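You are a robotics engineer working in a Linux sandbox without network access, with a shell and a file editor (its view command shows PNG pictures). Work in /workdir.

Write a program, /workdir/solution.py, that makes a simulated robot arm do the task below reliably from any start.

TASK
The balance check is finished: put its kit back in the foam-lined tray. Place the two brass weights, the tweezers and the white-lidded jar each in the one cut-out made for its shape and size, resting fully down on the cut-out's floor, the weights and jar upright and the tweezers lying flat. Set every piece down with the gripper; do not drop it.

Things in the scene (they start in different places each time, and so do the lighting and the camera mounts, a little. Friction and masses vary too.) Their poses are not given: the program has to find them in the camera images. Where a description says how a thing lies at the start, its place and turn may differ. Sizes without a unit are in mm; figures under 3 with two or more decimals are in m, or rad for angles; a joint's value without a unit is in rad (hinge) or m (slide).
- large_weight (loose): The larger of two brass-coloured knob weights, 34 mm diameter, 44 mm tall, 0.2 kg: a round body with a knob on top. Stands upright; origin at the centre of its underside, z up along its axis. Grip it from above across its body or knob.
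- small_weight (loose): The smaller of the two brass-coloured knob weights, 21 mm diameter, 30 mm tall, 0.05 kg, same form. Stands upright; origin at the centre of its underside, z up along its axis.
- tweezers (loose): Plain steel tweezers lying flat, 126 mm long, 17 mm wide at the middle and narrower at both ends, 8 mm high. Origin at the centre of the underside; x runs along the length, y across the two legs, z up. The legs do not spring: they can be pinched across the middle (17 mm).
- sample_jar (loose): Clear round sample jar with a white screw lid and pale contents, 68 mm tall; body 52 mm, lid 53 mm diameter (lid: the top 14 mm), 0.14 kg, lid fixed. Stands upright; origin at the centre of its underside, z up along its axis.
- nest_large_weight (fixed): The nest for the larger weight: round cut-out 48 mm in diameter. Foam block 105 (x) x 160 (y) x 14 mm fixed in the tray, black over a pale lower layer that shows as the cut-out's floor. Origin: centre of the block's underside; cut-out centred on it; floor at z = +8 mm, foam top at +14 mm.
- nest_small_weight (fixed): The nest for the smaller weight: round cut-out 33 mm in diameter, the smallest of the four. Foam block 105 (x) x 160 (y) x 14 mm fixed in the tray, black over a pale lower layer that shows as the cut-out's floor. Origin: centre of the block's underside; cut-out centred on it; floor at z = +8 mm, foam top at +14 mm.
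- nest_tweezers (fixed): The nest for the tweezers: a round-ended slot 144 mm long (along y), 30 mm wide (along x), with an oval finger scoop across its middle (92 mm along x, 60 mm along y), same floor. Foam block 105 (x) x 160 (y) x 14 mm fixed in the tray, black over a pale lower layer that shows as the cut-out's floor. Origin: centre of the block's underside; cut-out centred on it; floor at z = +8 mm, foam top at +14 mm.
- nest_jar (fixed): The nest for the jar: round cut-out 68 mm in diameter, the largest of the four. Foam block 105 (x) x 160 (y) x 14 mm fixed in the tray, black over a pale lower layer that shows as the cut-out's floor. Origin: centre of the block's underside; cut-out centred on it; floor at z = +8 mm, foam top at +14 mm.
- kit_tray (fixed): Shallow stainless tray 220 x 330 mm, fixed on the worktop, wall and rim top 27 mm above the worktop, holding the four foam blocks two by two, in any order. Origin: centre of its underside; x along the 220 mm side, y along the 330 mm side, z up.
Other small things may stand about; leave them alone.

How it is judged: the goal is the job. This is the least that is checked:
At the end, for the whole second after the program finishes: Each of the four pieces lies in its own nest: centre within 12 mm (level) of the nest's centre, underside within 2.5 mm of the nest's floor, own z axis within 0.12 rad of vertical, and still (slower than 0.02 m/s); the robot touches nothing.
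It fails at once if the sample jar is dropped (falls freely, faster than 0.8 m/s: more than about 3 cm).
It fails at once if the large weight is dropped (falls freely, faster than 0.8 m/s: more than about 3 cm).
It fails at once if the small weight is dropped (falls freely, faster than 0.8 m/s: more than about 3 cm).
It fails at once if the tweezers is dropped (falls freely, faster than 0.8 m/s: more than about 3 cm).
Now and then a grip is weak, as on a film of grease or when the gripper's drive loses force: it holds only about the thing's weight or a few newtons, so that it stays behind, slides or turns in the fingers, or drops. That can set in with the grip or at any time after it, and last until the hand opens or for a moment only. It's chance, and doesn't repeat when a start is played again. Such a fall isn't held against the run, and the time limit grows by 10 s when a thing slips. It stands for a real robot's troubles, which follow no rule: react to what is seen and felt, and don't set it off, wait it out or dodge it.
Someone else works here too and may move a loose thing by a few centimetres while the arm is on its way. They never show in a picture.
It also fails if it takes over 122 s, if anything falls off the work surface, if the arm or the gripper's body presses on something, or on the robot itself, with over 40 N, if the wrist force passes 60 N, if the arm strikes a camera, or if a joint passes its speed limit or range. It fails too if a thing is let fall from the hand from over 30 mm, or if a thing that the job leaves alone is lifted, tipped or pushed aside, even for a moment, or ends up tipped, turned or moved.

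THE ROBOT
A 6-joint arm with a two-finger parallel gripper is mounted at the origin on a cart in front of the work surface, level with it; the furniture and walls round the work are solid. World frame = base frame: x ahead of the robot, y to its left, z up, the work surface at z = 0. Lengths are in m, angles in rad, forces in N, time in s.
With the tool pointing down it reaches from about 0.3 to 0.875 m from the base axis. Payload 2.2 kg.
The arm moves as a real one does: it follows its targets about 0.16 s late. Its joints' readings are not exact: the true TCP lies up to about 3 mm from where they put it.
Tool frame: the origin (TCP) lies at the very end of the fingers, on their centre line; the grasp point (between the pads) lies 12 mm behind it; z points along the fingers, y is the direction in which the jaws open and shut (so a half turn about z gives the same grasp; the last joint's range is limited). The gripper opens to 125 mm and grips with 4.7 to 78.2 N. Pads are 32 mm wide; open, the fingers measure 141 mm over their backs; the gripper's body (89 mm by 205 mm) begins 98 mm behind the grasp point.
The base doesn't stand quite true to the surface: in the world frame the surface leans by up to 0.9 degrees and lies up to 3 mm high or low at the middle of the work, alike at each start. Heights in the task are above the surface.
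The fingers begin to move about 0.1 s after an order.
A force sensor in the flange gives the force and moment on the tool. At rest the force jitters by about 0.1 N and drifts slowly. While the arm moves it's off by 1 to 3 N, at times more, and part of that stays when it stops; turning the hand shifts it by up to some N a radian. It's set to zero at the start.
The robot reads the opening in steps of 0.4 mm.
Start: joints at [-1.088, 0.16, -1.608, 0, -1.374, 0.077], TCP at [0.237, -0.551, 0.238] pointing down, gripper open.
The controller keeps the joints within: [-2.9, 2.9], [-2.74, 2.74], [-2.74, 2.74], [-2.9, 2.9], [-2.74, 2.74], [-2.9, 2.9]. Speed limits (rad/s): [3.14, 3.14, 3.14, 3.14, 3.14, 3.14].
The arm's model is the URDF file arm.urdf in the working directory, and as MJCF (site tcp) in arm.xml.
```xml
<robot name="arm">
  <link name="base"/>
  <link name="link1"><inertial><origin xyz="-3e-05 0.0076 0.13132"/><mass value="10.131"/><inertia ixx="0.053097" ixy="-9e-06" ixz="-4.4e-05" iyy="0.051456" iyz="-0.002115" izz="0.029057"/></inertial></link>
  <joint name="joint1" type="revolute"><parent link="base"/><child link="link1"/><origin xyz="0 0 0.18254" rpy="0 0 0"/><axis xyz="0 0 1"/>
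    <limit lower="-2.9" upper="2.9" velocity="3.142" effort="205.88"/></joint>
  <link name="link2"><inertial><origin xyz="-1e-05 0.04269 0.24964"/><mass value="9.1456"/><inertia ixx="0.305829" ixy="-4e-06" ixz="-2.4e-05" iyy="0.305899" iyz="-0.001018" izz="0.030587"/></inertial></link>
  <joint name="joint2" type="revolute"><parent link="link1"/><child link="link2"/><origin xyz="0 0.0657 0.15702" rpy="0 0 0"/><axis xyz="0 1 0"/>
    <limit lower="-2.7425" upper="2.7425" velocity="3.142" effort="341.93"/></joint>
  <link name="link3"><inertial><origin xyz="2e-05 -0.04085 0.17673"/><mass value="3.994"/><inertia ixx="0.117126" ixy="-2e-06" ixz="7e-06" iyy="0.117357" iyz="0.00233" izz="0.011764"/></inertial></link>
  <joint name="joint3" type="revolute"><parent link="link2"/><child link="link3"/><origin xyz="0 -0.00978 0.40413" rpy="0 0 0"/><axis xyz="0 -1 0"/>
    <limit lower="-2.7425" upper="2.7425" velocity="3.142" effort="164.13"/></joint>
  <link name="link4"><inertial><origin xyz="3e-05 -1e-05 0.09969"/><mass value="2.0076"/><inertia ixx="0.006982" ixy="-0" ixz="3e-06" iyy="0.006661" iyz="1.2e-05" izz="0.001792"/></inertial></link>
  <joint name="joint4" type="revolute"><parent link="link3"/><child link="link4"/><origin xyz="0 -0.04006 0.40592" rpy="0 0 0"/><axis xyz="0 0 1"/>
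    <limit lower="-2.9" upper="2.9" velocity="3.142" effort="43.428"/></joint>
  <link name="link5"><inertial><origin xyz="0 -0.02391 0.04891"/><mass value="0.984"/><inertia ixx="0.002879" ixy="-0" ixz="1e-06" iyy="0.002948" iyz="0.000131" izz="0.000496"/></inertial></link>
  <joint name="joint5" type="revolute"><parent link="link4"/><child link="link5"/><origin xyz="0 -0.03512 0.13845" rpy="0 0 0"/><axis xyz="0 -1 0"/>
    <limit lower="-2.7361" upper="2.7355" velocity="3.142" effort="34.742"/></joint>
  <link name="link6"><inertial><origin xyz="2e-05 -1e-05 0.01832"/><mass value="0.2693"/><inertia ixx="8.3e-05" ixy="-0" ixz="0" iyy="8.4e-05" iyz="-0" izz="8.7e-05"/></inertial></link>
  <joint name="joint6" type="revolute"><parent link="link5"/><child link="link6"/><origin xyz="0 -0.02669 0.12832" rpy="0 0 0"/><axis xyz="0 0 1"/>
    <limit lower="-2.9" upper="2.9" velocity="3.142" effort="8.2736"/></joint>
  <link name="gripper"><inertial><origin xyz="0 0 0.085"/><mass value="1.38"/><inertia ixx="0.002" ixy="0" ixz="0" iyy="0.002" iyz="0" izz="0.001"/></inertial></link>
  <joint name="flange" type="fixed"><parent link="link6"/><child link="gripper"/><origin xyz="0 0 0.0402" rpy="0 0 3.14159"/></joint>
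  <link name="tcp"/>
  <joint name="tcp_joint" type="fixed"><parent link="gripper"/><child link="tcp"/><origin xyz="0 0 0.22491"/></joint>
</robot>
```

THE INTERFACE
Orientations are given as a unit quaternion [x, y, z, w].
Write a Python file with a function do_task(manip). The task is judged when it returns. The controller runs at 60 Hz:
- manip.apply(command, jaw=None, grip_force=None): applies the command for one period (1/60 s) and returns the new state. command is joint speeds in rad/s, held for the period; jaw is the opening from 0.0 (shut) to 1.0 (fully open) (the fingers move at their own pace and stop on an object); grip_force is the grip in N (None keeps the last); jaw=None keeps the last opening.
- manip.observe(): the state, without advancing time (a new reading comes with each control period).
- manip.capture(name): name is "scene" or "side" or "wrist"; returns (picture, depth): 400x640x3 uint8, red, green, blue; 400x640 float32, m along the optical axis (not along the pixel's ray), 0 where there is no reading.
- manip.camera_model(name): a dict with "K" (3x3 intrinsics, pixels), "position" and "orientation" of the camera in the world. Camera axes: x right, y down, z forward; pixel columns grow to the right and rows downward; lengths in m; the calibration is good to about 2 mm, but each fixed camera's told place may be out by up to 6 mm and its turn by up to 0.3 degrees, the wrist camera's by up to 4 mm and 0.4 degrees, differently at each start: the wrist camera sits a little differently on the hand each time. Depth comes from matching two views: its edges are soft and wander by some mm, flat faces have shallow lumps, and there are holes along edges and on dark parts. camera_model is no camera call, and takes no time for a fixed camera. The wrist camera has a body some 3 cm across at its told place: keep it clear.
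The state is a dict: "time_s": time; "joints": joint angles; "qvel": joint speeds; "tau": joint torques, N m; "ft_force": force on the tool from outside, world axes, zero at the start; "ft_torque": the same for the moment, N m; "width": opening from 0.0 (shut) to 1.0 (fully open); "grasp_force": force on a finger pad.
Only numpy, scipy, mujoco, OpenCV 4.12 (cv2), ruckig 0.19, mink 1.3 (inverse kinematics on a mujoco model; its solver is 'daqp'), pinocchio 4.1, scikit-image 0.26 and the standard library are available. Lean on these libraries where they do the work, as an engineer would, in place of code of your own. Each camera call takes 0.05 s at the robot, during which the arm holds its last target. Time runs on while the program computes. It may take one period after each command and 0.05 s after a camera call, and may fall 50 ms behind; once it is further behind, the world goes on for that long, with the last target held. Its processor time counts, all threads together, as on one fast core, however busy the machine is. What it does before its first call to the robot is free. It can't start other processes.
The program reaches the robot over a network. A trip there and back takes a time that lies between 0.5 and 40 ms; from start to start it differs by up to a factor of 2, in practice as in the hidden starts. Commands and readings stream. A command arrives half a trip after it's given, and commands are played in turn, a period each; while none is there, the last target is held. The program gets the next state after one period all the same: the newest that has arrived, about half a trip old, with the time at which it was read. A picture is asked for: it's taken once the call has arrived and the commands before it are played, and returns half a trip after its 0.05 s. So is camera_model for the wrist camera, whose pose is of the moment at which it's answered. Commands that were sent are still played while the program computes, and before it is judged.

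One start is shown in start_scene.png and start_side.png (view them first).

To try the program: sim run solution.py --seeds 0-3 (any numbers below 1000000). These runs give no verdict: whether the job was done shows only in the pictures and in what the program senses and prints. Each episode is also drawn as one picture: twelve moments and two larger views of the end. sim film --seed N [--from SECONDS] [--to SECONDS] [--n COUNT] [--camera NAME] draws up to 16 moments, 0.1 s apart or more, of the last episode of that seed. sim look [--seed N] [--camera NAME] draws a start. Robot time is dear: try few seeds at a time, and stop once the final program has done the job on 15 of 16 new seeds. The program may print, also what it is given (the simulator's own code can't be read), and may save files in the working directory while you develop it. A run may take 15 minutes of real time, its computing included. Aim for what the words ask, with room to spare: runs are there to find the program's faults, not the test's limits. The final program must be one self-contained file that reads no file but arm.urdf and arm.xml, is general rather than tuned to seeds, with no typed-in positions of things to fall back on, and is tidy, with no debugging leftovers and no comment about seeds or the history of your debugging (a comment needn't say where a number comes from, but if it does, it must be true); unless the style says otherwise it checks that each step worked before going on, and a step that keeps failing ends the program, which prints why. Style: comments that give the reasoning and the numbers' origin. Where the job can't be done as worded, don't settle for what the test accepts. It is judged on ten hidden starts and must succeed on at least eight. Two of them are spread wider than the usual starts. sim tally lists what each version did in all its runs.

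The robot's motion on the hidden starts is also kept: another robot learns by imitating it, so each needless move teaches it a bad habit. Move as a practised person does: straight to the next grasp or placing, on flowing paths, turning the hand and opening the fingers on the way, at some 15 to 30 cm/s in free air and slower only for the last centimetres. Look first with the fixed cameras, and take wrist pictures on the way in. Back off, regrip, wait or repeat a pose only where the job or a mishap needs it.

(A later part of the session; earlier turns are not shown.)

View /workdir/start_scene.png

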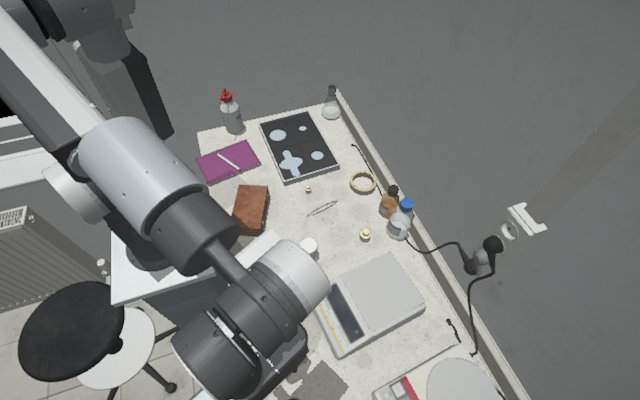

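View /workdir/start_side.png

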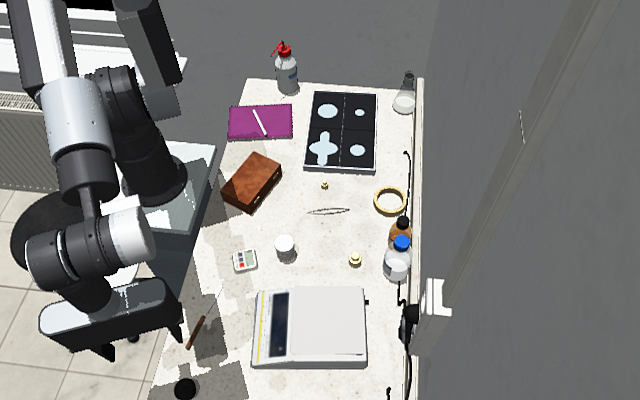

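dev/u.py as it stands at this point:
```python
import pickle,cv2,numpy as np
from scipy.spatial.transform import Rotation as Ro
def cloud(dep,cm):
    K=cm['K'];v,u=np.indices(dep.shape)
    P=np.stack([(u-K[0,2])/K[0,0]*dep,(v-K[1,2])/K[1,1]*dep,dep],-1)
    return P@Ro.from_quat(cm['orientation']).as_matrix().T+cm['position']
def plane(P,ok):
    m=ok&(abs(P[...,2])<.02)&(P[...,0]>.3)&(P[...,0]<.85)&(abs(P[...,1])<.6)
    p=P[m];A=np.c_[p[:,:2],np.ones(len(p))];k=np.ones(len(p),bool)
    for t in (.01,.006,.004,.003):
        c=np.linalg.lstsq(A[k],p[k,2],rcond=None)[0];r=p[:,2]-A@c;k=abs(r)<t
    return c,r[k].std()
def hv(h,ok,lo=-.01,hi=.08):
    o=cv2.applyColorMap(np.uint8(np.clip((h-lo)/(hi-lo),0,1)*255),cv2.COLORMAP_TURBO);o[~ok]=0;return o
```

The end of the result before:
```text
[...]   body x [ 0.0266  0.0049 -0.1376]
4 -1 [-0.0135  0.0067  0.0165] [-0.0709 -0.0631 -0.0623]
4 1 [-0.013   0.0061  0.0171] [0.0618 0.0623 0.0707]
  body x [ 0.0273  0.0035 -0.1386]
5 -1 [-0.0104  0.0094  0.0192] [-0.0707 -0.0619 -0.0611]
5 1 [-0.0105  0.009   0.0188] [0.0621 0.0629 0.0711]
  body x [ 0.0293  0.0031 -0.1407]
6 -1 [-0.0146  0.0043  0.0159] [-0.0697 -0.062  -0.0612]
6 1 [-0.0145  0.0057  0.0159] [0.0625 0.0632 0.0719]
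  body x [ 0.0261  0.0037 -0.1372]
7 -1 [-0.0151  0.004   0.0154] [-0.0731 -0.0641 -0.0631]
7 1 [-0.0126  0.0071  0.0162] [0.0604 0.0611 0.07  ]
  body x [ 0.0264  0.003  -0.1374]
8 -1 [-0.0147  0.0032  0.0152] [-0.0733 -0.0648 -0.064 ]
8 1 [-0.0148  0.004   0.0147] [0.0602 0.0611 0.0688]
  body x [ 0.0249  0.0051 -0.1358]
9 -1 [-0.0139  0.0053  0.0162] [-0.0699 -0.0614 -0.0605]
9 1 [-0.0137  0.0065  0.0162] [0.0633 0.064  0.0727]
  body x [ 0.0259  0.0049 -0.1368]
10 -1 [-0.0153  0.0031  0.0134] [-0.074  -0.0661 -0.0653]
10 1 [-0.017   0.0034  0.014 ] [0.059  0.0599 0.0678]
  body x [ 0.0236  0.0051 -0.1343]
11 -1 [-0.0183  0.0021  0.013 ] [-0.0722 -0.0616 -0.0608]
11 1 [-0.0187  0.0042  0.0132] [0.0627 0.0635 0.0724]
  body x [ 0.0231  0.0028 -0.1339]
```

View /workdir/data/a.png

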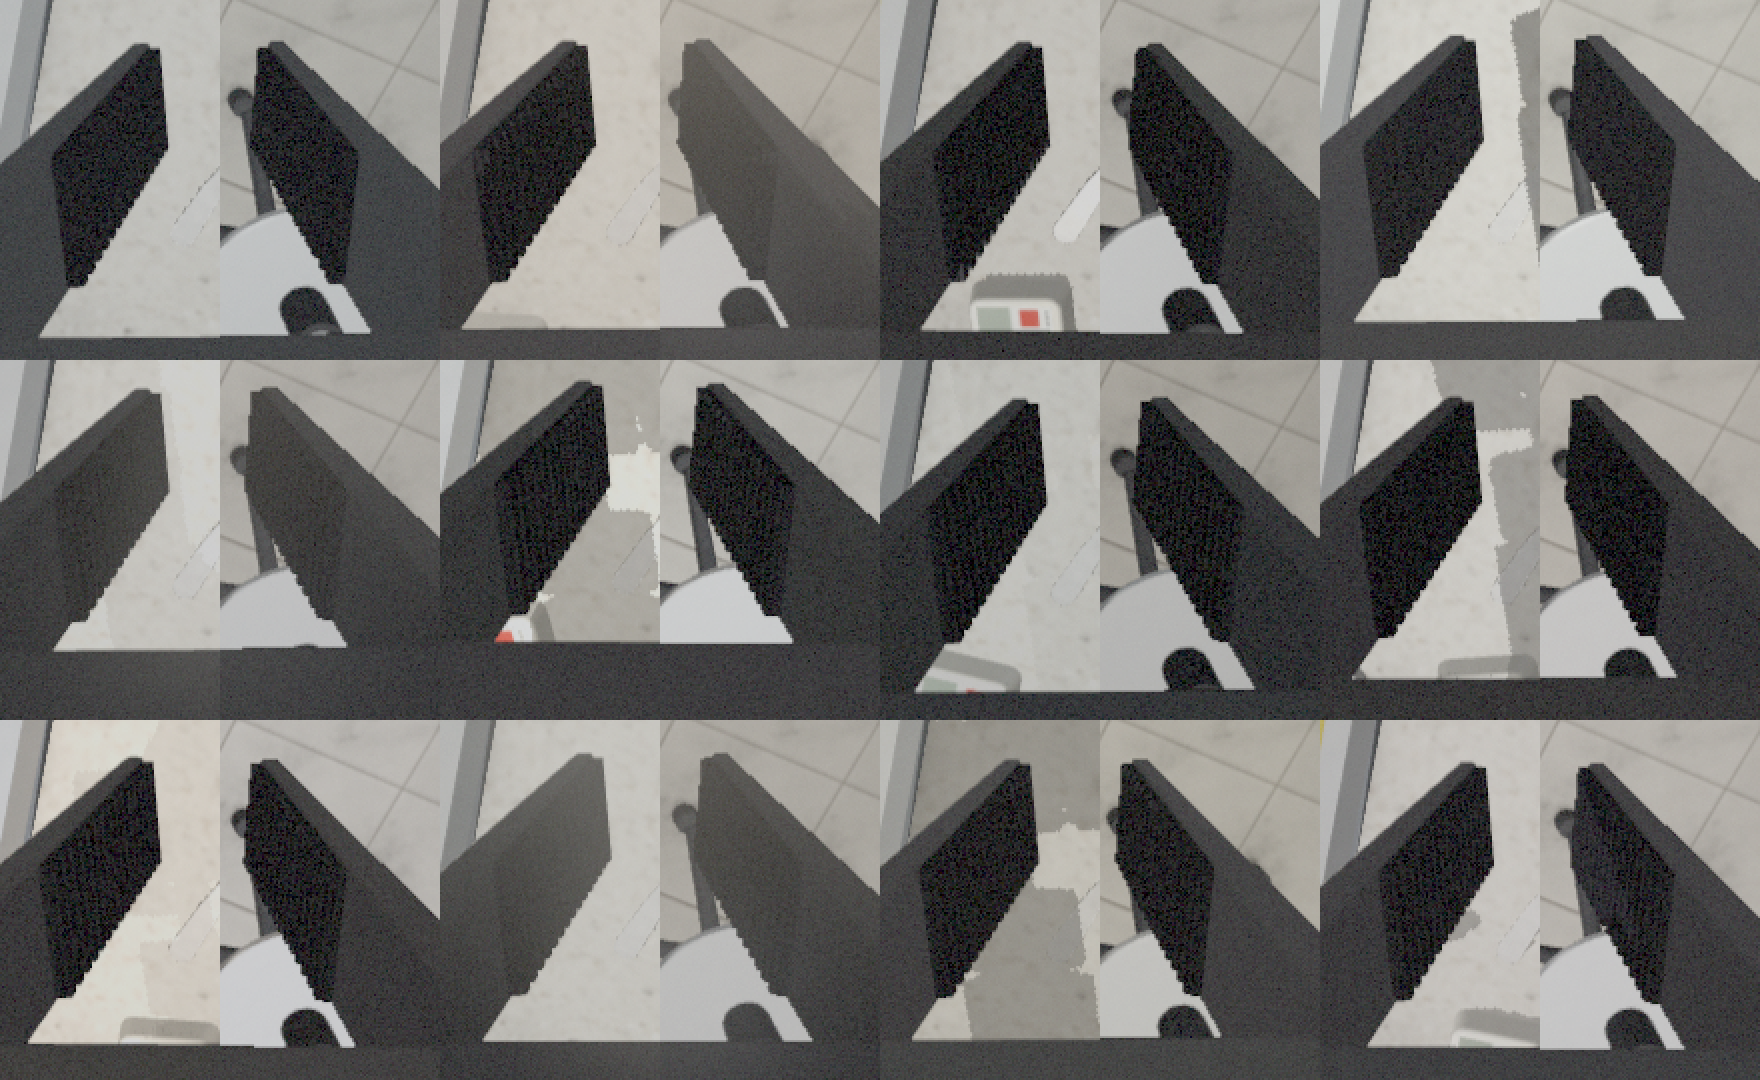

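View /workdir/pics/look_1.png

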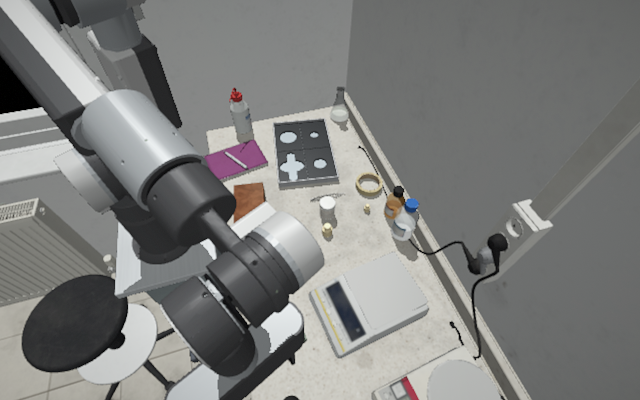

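```bash
cd /workdir; cat > dev/m4.py <<'E'
from u import *
import mujoco
m=mujoco.MjModel.from_xml_path('arm.xml');D=mujoco.MjData(m)
out=[]
for s in range(12):
    d=pickle.load(open(f'data/s{s}.pkl','rb'));(im,dep),cm=d['wrist']
    D.qpos[:]=d['state']['joints'];mujoco.mj_kinematics(m,D);R=D.site_xmat[0].reshape(3,3);p=D.site_xpos[0]
    P=cloud(dep,cm);T=(P-p)@R
    k=(dep>0)&(dep<.26);t=T[k]
    if s in (0,5):
      I=np.full((640,1400,3),255,np.uint8)
      for a in range(0,1400,40):cv2.line(I,(a,0),(a,640),(200,200,200));cv2.line(I,(0,a),(1400,a),(200,200,200))
      for q in t:
        c=(255,0,0) if q[1]>0 else (0,0,255)
        for u in (int(200+q[0]*4000),int(920+q[1]*4000)):
            v=int(600+q[2]*4000)
            if 0<=u<1400 and 0<=v<640:I[v,u]=c
      cv2.line(I,(0,600),(1400,600),0);cv2.line(I,(200,0),(200,640),0);cv2.line(I,(920,0),(920,640),0)
      out.append(I)
    # silhouette-based tip points
    g=im.astype(float).mean(2);res=[]
    for sg in (-1,1):
        f=t[(t[:,1]*sg>.05)&(t[:,2]>-.06)]
        yi=np.median(f[(abs(f[:,0]-.002)<.008)&(f[:,2]>-.04)&(f[:,2]<-.008),1])
        front=f[(abs(f[:,1]-yi-sg*.005)<.002)&(f[:,2]<-.008)&(f[:,0]>0)]
        pad=f[abs(f[:,1]-yi)<.001]
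        res+=[yi,np.median(front[:,0]),np.percentile(pad[:,2],98)]
    print(s,np.round(np.array(res)*1000,1))
cv2.imwrite('data/a.png',np.vstack(out))
E
python dev/m4.py
```

View /workdir/data/a.png

```text
0 [-61.5  14.   -8.1  62.7  14.2  -6.6]
1 [-65.8  14.2  -5.8  58.9  14.5  -5.9]
2 [-61.9  13.4  -5.5  62.5  13.   -5.9]
3 [-62.8  16.3  -7.9  62.   16.2  -6.6]
4 [-63.   16.4  -2.8  62.2  17.1  -3.7]
5 [-61.8  19.2  -4.2  62.5  18.7  -4.6]
6 [-61.8  15.9  -8.2  62.9  16.1  -8.5]
7 [-64.   15.5  -6.7  60.8  16.1  -6.1]
8 [-64.8  15.   -4.2  60.6  14.5  -6.1]
9 [-61.3  16.2  -6.7  63.7  16.1  -7. ]
10 [-65.9  13.2  -2.5  59.5  13.7  -3.3]
11 [-61.4  12.8  -4.5  63.3  13.1  -4.5]
```

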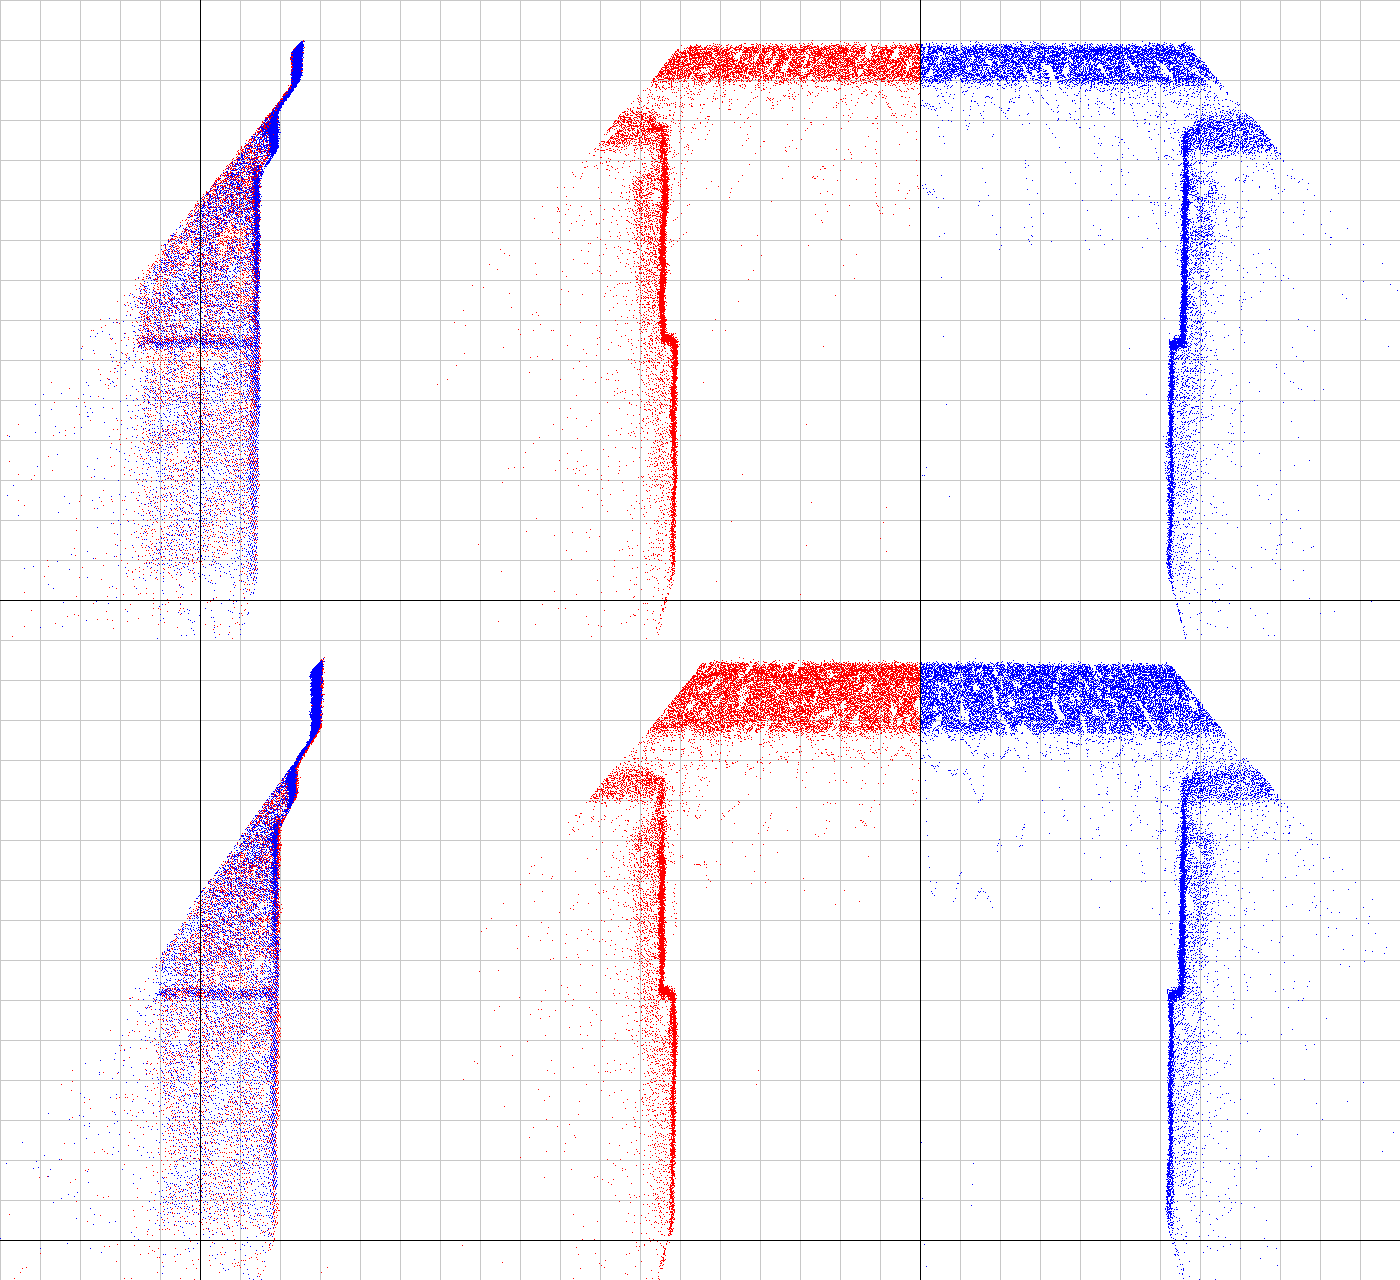

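```bash
cd /workdir; cat > dev/probe.py <<'E'
import numpy as np, pickle, time, mujoco
from scipy.spatial.transform import Rotation as Ro
m=mujoco.MjModel.from_xml_path('arm.xml');D=mujoco.MjData(m)
def fk(q):
    D.qpos[:]=q;mujoco.mj_kinematics(m,D);mujoco.mj_comPos(m,D);return D.site_xpos[0].copy(),D.site_xmat[0].reshape(3,3).copy()
def Rd(y): c,s=np.cos(y),np.sin(y);return np.array([[c,s,0],[s,-c,0],[0,0,-1]])
def do_task(manip):
    st=manip.observe();q=st['joints'].copy();p,R=fk(q);x=np.r_[p,np.arctan2(R[1,0],R[0,0])]
    log=[];pics=[]
    def snap(tag,model=False):
        a=manip.observe();im=manip.capture('wrist');b=manip.observe()
        cm=manip.camera_model('wrist') if model else None
        pics.append((tag,len(log),a,im,b,cm,manip.observe()))
    def tick(xx,**k):
        nonlocal q
        qq=q.copy()
        for _ in range(2):
            p,R=fk(qq);J=np.zeros((6,6));mujoco.mj_jacSite(m,D,J[:3],J[3:],0)
            qq+=np.linalg.solve(J,np.r_[xx[:3]-p,Ro.from_matrix(Rd(xx[3])@R.T).as_rotvec()])
        s=manip.apply((qq-q)*60,**k);q=qq;log.append((s,q.copy(),xx.copy()))
    def go(t,T,snaps=(),hold=0,**k):
        nonlocal x
        t=np.array(t,float);n=int(T*60)
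        for i in range(1,n+1):
            u=i/n;tick(x+(t-x)*u**3*(10-15*u+6*u*u),**k)
            if i in [int(s*n) for s in snaps]:snap('mv')
        x=t
        for i in range(hold):tick(x)
    snap('start',True)
    go([.5,-.12,.16,0],2.5,(.6,.8),30);snap('still',True)
    go([.5,.2,.12,0],2.,(.25,.5,.75),30,jaw=.4);snap('still',True)
    go([.47,-.22,.09,0],2.2,(.4,),30,jaw=.0);snap('still',True)
    go([.6,-.05,.08,0],1.,(),30,jaw=.5);snap('still',True)
    go([.54,-.06,.06,-.6],1.,(),30,jaw=.5);snap('still',True)
    pickle.dump((log,pics),open('data/probe.pkl','wb'))
E
sim run dev/probe.py --seeds 0
cat > dev/m5.py <<'E'
from u import *
from probe import fk
log,pics=pickle.load(open('data/probe.pkl','rb'))
for tag,n,a,im,b,cm,c in pics: print(tag,n,a['time_s'],b['time_s'],c['time_s'],log[min(n,len(log)-1)][0]['time_s'])
for i in range(0,len(log),6):
    s,q,x=log[i];print(i,round(s['time_s'],3),x.round(4),((fk(s['joints'])[0]-x[:3])*1000).round(1),s['ft_force'].round(1),round(s['width']*125,1),round(s['grasp_force'],1))
o=[]
for tag,n,a,(im,dep),b,cm,c in pics[1:]:
    if cm: P=cloud(dep,cm);o.append(np.hstack([im[...,::-1],hv(P[...,2],dep>0)]))
cv2.imwrite('data/a.png',np.vstack(o))
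E
python dev/m5.py
```

View /workdir/data/a.png

```text
seed 0: ran (13.3 s, 0.05 s of it while the program computed)
  peaks (forces smoothed over 0.04 s; joint_speed as a share of its limit): {'wrist_N': 3.5, 'joint_speed': 0.32}
seed 0 drawn, picture: /workdir/pics/film_15_0.png
1 run
start 0 0.0 0.0583 0.0667 0.0833
mv 90 1.5667 1.625 1.625 1.6417
mv 120 2.125 2.1833 2.1833 2.2
still 180 3.1833 3.2417 3.25 3.2667
mv 210 3.75 3.8083 3.8083 3.825
mv 240 4.3083 4.3667 4.3667 4.3833
mv 270 4.8667 4.925 4.925 4.9417
still 330 5.925 5.9833 5.9917 6.0083
mv 382 6.8583 6.9167 6.9167 6.9333
still 492 8.75 8.8083 8.8167 8.8333
still 582 10.3167 10.375 10.3833 10.4
still 672 11.8833 11.9417 11.95 11.8833
0 0.083 [ 0.2376 -0.5507  0.2383 -1.1654] [-0. -0. -0.] [-0.3 -0.5  0.1] 124.9 0.0
6 0.183 [ 0.2379 -0.5503  0.2382 -1.1643] [-0.4 -0.5  0.1] [0.1 0.5 0.1] 124.9 0.0
12 0.283 [ 0.2391 -0.5482  0.2379 -1.1588] [-2.2 -3.   1.1] [-0.3 -1.1 -0.2] 124.9 0.0
18 0.383 [ 0.242  -0.5435  0.237  -1.146 ] [-4.  -7.3  2.5] [-0.9 -0.9  0.4] 124.9 0.0
24 0.483 [ 0.2469 -0.5354  0.2355 -1.1241] [ -7.  -11.7   2.9] [-0.5 -0.9 -0.6] 124.9 0.0
30 0.583 [ 0.2542 -0.5235  0.2334 -1.0918] [-10.4 -16.7   3.4] [-2.6 -0.3 -1.2] 124.9 0.0
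36 0.683 [ 0.2639 -0.5076  0.2305 -1.0488] [-13.9 -22.5   4.4] [-3.  -0.2  0. ] 124.9 0.0
42 0.783 [ 0.2759 -0.4878  0.2269 -0.9954] [-17.3 -28.3   5.5] [-3.3 -0.2  0.3] 124.9 0.0
48 0.883 [ 0.2901 -0.4645  0.2226 -0.9322] [-20.6 -33.9   6.6] [-3.3 -1.4 -0.7] 124.9 0.0
54 0.983 [ 0.3063 -0.438   0.2178 -0.8605] [-23.5 -39.1   7.8] [-3.7 -1.3 -1.3] 124.9 0.0
60 1.083 [ 0.3239 -0.409   0.2125 -0.782 ] [-26.  -43.6   8.9] [-3.8  0.8  0.4] 124.9 0.0
66 1.183 [ 0.3428 -0.3781  0.2069 -0.6984] [-27.8 -47.    9.7] [-3.7 -1.  -0.1] 124.9 0.0
72 1.283 [ 0.3623 -0.3461  0.2011 -0.6118] [-29.  -49.2  10.3] [-6.5 -0.4  0.2] 124.9 0.0
78 1.383 [ 0.3819 -0.3138  0.1952 -0.5245] [-29.4 -50.3  10.6] [-4.8  1.5 -0.1] 124.9 0.0
84 1.483 [ 0.4012 -0.2821  0.1895 -0.4387] [-29.2 -50.   10.6] [-6.1 -0.4  0.6] 124.9 0.0
90 1.642 [ 0.4197 -0.2518  0.184  -0.3566] [-17.1 -30.3   7.1] [-5.7 -0.1  2. ] 124.9 0.0
96 1.742 [ 0.4369 -0.2235  0.1788 -0.2801] [-22.2 -37.3   8.3] [-9.3 -3.7  0.1] 124.9 0.0
102 1.842 [ 0.4525 -0.198   0.1742 -0.2111] [-22.9 -40.    9.7] [-8.7 -2.3 -0.2] 124.9 0.0
108 1.942 [ 0.466  -0.1758  0.1702 -0.1511] [-21.1 -36.9   9.1] [-7.3 -2.2 -0.5] 124.9 0.0
114 2.042 [ 0.4772 -0.1574  0.1668 -0.1011] [-19.6 -31.2   6.7] [-8.7 -2.2 -1.1] 124.9 0.0
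120 2.2 [ 0.4861 -0.1428  0.1641 -0.0617] [-10.1 -14.9   3.5] [-11.1  -2.8  -0.1] 124.9 0.0
126 2.3 [ 0.4926 -0.1322  0.1622 -0.0329] [-10.3 -14.8   3.3] [-11.7  -3.5   0.3] 124.9 0.0
132 2.4 [ 0.4968 -0.1253  0.161  -0.0142] [ -8.1 -12.9   2.8] [-10.7  -3.6  -0.9] 124.9 0.0
138 2.5 [ 0.4991 -0.1215  0.1603 -0.0041] [-5.1 -8.9  1.8] [-11.   -4.2  -0.8] 124.9 0.0
144 2.6 [ 4.999e-01 -1.202e-01  1.600e-01 -4.000e-04] [-2.6 -5.   0.9] [-10.9  -4.5  -0.4] 124.9 0.0
150 2.7 [ 0.5  -0.12  0.16  0.  ] [-1.  -2.6  0.4] [-11.   -4.   -0.8] 124.9 0.0
156 2.8 [ 0.5  -0.12  0.16  0.  ] [-0.4 -1.8  0.3] [-10.8  -4.6  -0.6] 124.9 0.0
162 2.9 [ 0.5  -0.12  0.16  0.  ] [-0.2 -1.6  0.3] [-10.9  -5.   -0.3] 124.9 0.0
168 3.0 [ 0.5  -0.12  0.16  0.  ] [-0.1 -1.4  0.2] [-11.1  -5.2  -0.3] 124.9 0.0
174 3.1 [ 0.5  -0.12  0.16  0.  ] [-0.  -1.2  0.2] [-10.8  -4.4  -0.4] 124.9 0.0
180 3.267 [ 0.5  -0.12  0.16  0.  ] [ 0.1 -1.   0.2] [-10.7  -4.6  -0.2] 124.9 0.0
186 3.367 [ 0.5    -0.1194  0.1599  0.    ] [ 0.  -1.6  0.2] [-11.1  -5.2  -0.2] 124.6 0.0
192 3.467 [ 0.5    -0.1166  0.1596  0.    ] [ 0.1 -4.1  0.6] [-11.5  -4.7  -0.5] 106.1 0.0
198 3.567 [ 0.5    -0.1101  0.1588  0.    ] [ 0.8 -8.9  1.4] [-11.4  -5.6  -0.2] 79.4 0.0
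204 3.667 [ 0.5    -0.0994  0.1574  0.    ] [  1.4 -15.1   2.5] [-11.1  -5.5  -0.3] 55.5 0.0
210 3.825 [ 0.5    -0.084   0.1555  0.    ] [  0.6 -14.6   2. ] [-10.2  -5.2  -0.1] 50.2 0.0
216 3.925 [ 0.5    -0.0642  0.153   0.    ] [  0.4 -24.3   3.3] [-11.7  -6.1  -0.5] 50.2 0.0
222 4.025 [ 0.5    -0.0406  0.1501  0.    ] [  0.7 -33.2   4.4] [-11.4  -4.3  -0. ] 50.2 0.0
228 4.125 [ 0.5    -0.0138  0.1467  0.    ] [  0.7 -39.5   5.2] [-10.8  -7.   -0.5] 49.8 0.0
234 4.225 [0.5    0.0151 0.1431 0.    ] [  0.9 -43.5   5.8] [-10.4  -6.7   0.5] 49.8 0.0
240 4.383 [0.5    0.045  0.1394 0.    ] [  1.4 -28.8   4.9] [-12.5  -2.7  -0.4] 49.8 0.0
246 4.483 [0.5    0.0747 0.1357 0.    ] [  0.9 -38.1   6. ] [-11.4  -6.7  -0.2] 49.8 0.0
252 4.583 [0.5    0.103  0.1321 0.    ] [ -0.2 -42.7   5.6] [-11.   -5.2  -0.5] 49.8 0.0
258 4.683 [0.5    0.1288 0.1289 0.    ] [ -0.8 -41.6   4.8] [-11.8  -6.8   0.6] 49.8 0.0
264 4.783 [0.5    0.1513 0.1261 0.    ] [ -0.6 -37.3   4.4] [-11.7  -5.1  -0.7] 49.8 0.0
270 4.942 [0.5    0.1696 0.1238 0.    ] [ -0.9 -18.9   1.9] [-10.3  -3.1   0.4] 49.8 0.0
276 5.042 [0.5    0.1834 0.1221 0.    ] [ -1.1 -19.6   1.8] [-11.3  -6.3  -0.3] 49.8 0.0
282 5.142 [0.5    0.1927 0.1209 0.    ] [ -0.4 -16.7   1.8] [-12.6  -5.1  -2.2] 49.8 0.0
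288 5.242 [0.5    0.1979 0.1203 0.    ] [  0.2 -11.2   1.3] [-10.6  -4.8  -0.2] 49.8 0.0
294 5.342 [0.5    0.1998 0.12   0.    ] [ 0.2 -6.1  0.6] [-11.1  -4.   -0.3] 49.8 0.0
300 5.442 [0.5  0.2  0.12 0.  ] [ 0.4 -2.7  0.2] [-11.4  -4.6   0.2] 49.8 0.0
306 5.542 [0.5  0.2  0.12 0.  ] [ 0.5 -1.5  0.2] [-10.9  -5.   -0.5] 49.8 0.0
312 5.642 [0.5  0.2  0.12 0.  ] [ 0.6 -1.3  0.2] [-11.1  -4.8  -0.5] 49.8 0.0
318 5.742 [0.5  0.2  0.12 0.  ] [ 0.7 -1.1  0.3] [-10.7  -4.9  -0.1] 49.8 0.0
324 5.842 [0.5  0.2  0.12 0.  ] [ 0.7 -1.   0.2] [-10.6  -5.1  -0.4] 49.8 0.0
330 6.008 [0.5  0.2  0.12 0.  ] [ 0.6 -0.8  0.2] [-11.1  -4.7  -0.3] 49.8 0.0
336 6.108 [0.5    0.1994 0.12   0.    ] [ 0.6 -0.2  0.2] [-11.   -4.9  -0.3] 49.5 0.0
342 6.208 [0.4998 0.1966 0.1198 0.    ] [0.9 2.7 0.4] [-11.   -4.9  -0.6] 31.0 0.0
348 6.308 [0.4993 0.19   0.1193 0.    ] [1.7 8.8 1. ] [-11.5  -3.9  -0.7] 6.8 0.0
354 6.408 [0.4985 0.179  0.1185 0.    ] [ 2.4 15.2  1.7] [-10.9  -3.6  -0.2] 0.7 0.0
360 6.508 [0.4974 0.163  0.1174 0.    ] [ 2.4 21.7  1.9] [-12.7  -4.   -0.6] 0.4 0.0
366 6.608 [0.4959 0.142  0.1159 0.    ] [ 2.8 28.6  2.4] [-11.4  -3.5  -0.6] 0.4 0.0
372 6.708 [0.494  0.1165 0.114  0.    ] [ 3.4 35.4  3. ] [-9.7 -3.4  0.7] 0.4 0.0
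378 6.808 [0.4919 0.087  0.1119 0.    ] [ 4.  41.8  3.6] [-10.5  -4.6  -0.5] 0.4 0.0
384 6.967 [0.4896 0.0544 0.1096 0.    ] [ 3.2 30.6  3. ] [-11.3  -8.1  -0.1] 0.4 0.0
390 7.067 [0.4871 0.0197 0.1071 0.    ] [ 4.4 45.7  4.2] [-11.7  -1.4   0.5] 0.4 0.0
396 7.167 [ 0.4846 -0.016   0.1046  0.    ] [ 5.2 51.9  4.9] [-10.7  -1.2   1.9] 0.4 0.0
402 7.267 [ 0.482  -0.0514  0.102   0.    ] [ 5.3 53.2  4.9] [-11.9  -2.9  -0.3] 0.4 0.0
408 7.367 [ 0.4796 -0.0856  0.0996  0.    ] [ 5.1 52.   5. ] [-10.1  -3.9  -0.2] 0.4 0.0
414 7.467 [ 0.4773 -0.1172  0.0973  0.    ] [ 5.1 48.9  5.4] [-10.6  -3.4   0.5] 0.4 0.0
420 7.567 [ 0.4753 -0.1455  0.0953  0.    ] [ 2.3 44.5  3.5] [-11.1  -4.   -1.7] 0.4 0.0
426 7.667 [ 0.4736 -0.1695  0.0936  0.    ] [ 1.8 38.4  3.1] [-11.9  -4.2  -1.5] 0.4 0.0
432 7.767 [ 0.4722 -0.1889  0.0922  0.    ] [ 1.  31.5  2.5] [-11.5  -4.2  -0.2] 0.4 0.0
438 7.867 [ 0.4712 -0.2032  0.0912  0.    ] [ 0.2 23.9  1.9] [-10.7  -4.7   0.4] 0.4 0.0
444 7.967 [ 0.4705 -0.2127  0.0905  0.    ] [-0.6 16.3  1.2] [-11.3  -5.   -0.1] 0.4 0.0
450 8.067 [ 0.4702 -0.2179  0.0902  0.    ] [-0.9  9.5  0.7] [-11.5  -4.2  -0.3] 0.4 0.0
456 8.167 [ 0.47   -0.2198  0.09    0.    ] [-0.7  4.   0.5] [-11.7  -4.9  -0.1] 0.4 0.0
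462 8.267 [ 0.47 -0.22  0.09  0.  ] [-0.4  0.9  0.3] [-11.3  -4.5  -0.2] 0.4 0.0
468 8.367 [ 0.47 -0.22  0.09  0.  ] [-0.2 -0.   0.2] [-11.3  -4.8  -0.1] 0.4 0.0
474 8.467 [ 0.47 -0.22  0.09  0.  ] [-0.  -0.2  0.3] [-11.5  -4.4   0.3] 0.4 0.0
480 8.567 [ 0.47 -0.22  0.09  0.  ] [ 0.  -0.3  0.2] [-11.1  -4.2   0.1] 0.4 0.0
486 8.667 [ 0.47 -0.22  0.09  0.  ] [ 0.  -0.5  0.2] [-11.4  -4.6  -0.1] 0.4 0.0
492 8.833 [ 0.47 -0.22  0.09  0.  ] [-0.  -0.7  0.2] [-11.3  -4.3   0. ] 0.4 0.0
498 8.933 [ 0.4717 -0.2178  0.0899  0.    ] [-1.8 -3.   0.3] [-11.6  -4.3  -0.1] 0.7 0.0
504 9.033 [ 0.4793 -0.2078  0.0893  0.    ] [ -9.  -12.7   0.8] [-12.1  -6.1   0.7] 19.6 0.0
510 9.133 [ 0.4942 -0.1884  0.0881  0.    ] [-19.1 -26.2   1.6] [-12.1  -6.1   0.4] 46.3 0.0
516 9.233 [ 0.5151 -0.1611  0.0865  0.    ] [-28.4 -38.8   2.4] [-12.5  -5.6  -0.8] 60.5 0.0
522 9.333 [ 0.5391 -0.1297  0.0847  0.    ] [-34.5 -47.6   2.9] [-11.   -5.9  -1. ] 62.3 0.0
528 9.433 [ 0.5624 -0.0991  0.0829  0.    ] [-35.4 -49.5   3. ] [-11.4  -4.    1.2] 62.6 0.0
534 9.533 [ 0.5816 -0.0741  0.0814  0.    ] [-30.4 -43.8   2.5] [-10.1  -4.3  -1.1] 62.6 0.0
540 9.633 [ 0.594  -0.0578  0.0805  0.    ] [-21.6 -31.9   1.5] [-8.8 -4.4  0.2] 62.6 0.0
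546 9.733 [ 0.5993 -0.0509  0.0801  0.    ] [-11.4 -17.4   0.1] [-9.9 -3.2 -0.6] 62.6 0.0
552 9.833 [ 0.6  -0.05  0.08  0.  ] [-3.7 -6.  -0.8] [-10.1  -3.   -0. ] 62.6 0.0
558 9.933 [ 0.6  -0.05  0.08  0.  ] [-1.1 -2.1 -0.7] [-11.5  -4.1  -0.2] 62.6 0.0
564 10.033 [ 0.6  -0.05  0.08  0.  ] [-0.5 -1.8 -0.1] [-11.3  -4.5  -0.6] 62.6 0.0
570 10.133 [ 0.6  -0.05  0.08  0.  ] [-0.2 -1.8  0.2] [-11.   -4.7  -0.3] 62.6 0.0
576 10.233 [ 0.6  -0.05  0.08  0.  ] [-0.1 -1.7  0.3] [-11.4  -4.7  -0.1] 62.6 0.0
582 10.4 [ 0.6  -0.05  0.08 -0.  ] [ 0.1 -1.2  0.3] [-11.3  -4.5  -0. ] 62.6 0.0
588 10.5 [ 0.5992 -0.0501  0.0797 -0.0079] [ 1.  -0.9  0.4] [-11.   -4.4   0.1] 62.6 0.0
594 10.6 [ 0.5957 -0.0507  0.0786 -0.0429] [ 4.5 -0.3  1.6] [-10.6  -4.5   0.3] 62.6 0.0
600 10.7 [ 0.5889 -0.0519  0.0763 -0.1115] [9.4 0.7 3.4] [-9.3 -4.6  1.1] 62.6 0.0
606 10.8 [ 0.5792 -0.0535  0.0731 -0.208 ] [13.7  2.5  4.7] [-10.7  -4.7   0.1] 62.6 0.0
612 10.9 [ 0.5681 -0.0553  0.0694 -0.3187] [16.8  3.3  5.9] [-8.2 -3.6 -0.3] 62.6 0.0
618 11.0 [ 0.5573 -0.0571  0.0658 -0.4266] [17.5  3.4  6.2] [-8.5 -2.5 -1. ] 62.6 0.0
624 11.1 [ 0.5485 -0.0586  0.0628 -0.515 ] [15.4  3.1  5.8] [-8.2 -3.2 -0.8] 62.6 0.0
630 11.2 [ 0.5428 -0.0595  0.0609 -0.5724] [11.4  2.4  4.6] [-8.7 -0.1 -1.2] 62.6 0.0
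636 11.3 [ 0.5403 -0.0599  0.0601 -0.5969] [6.5 1.6 3.1] [-7.7 -1.5  0.2] 62.6 0.0
642 11.4 [ 0.54 -0.06  0.06 -0.6 ] [2.6 1.  1.8] [-6.6 -1.  -0.3] 62.6 0.0
648 11.5 [ 0.54 -0.06  0.06 -0.6 ] [1.4 0.5 1.2] [-6.2 -0.4 -1.2] 62.6 0.0
654 11.6 [ 0.54 -0.06  0.06 -0.6 ] [ 1.  -0.   0.8] [-6.2 -0.3 -0.1] 62.6 0.0
660 11.7 [ 0.54 -0.06  0.06 -0.6 ] [ 0.6 -0.4  0.4] [-6.  -0.5 -0.3] 62.6 0.0
666 11.8 [ 0.54 -0.06  0.06 -0.6 ] [ 0.5 -0.6  0.3] [-5.5 -0.2  0.1] 62.6 0.0
```

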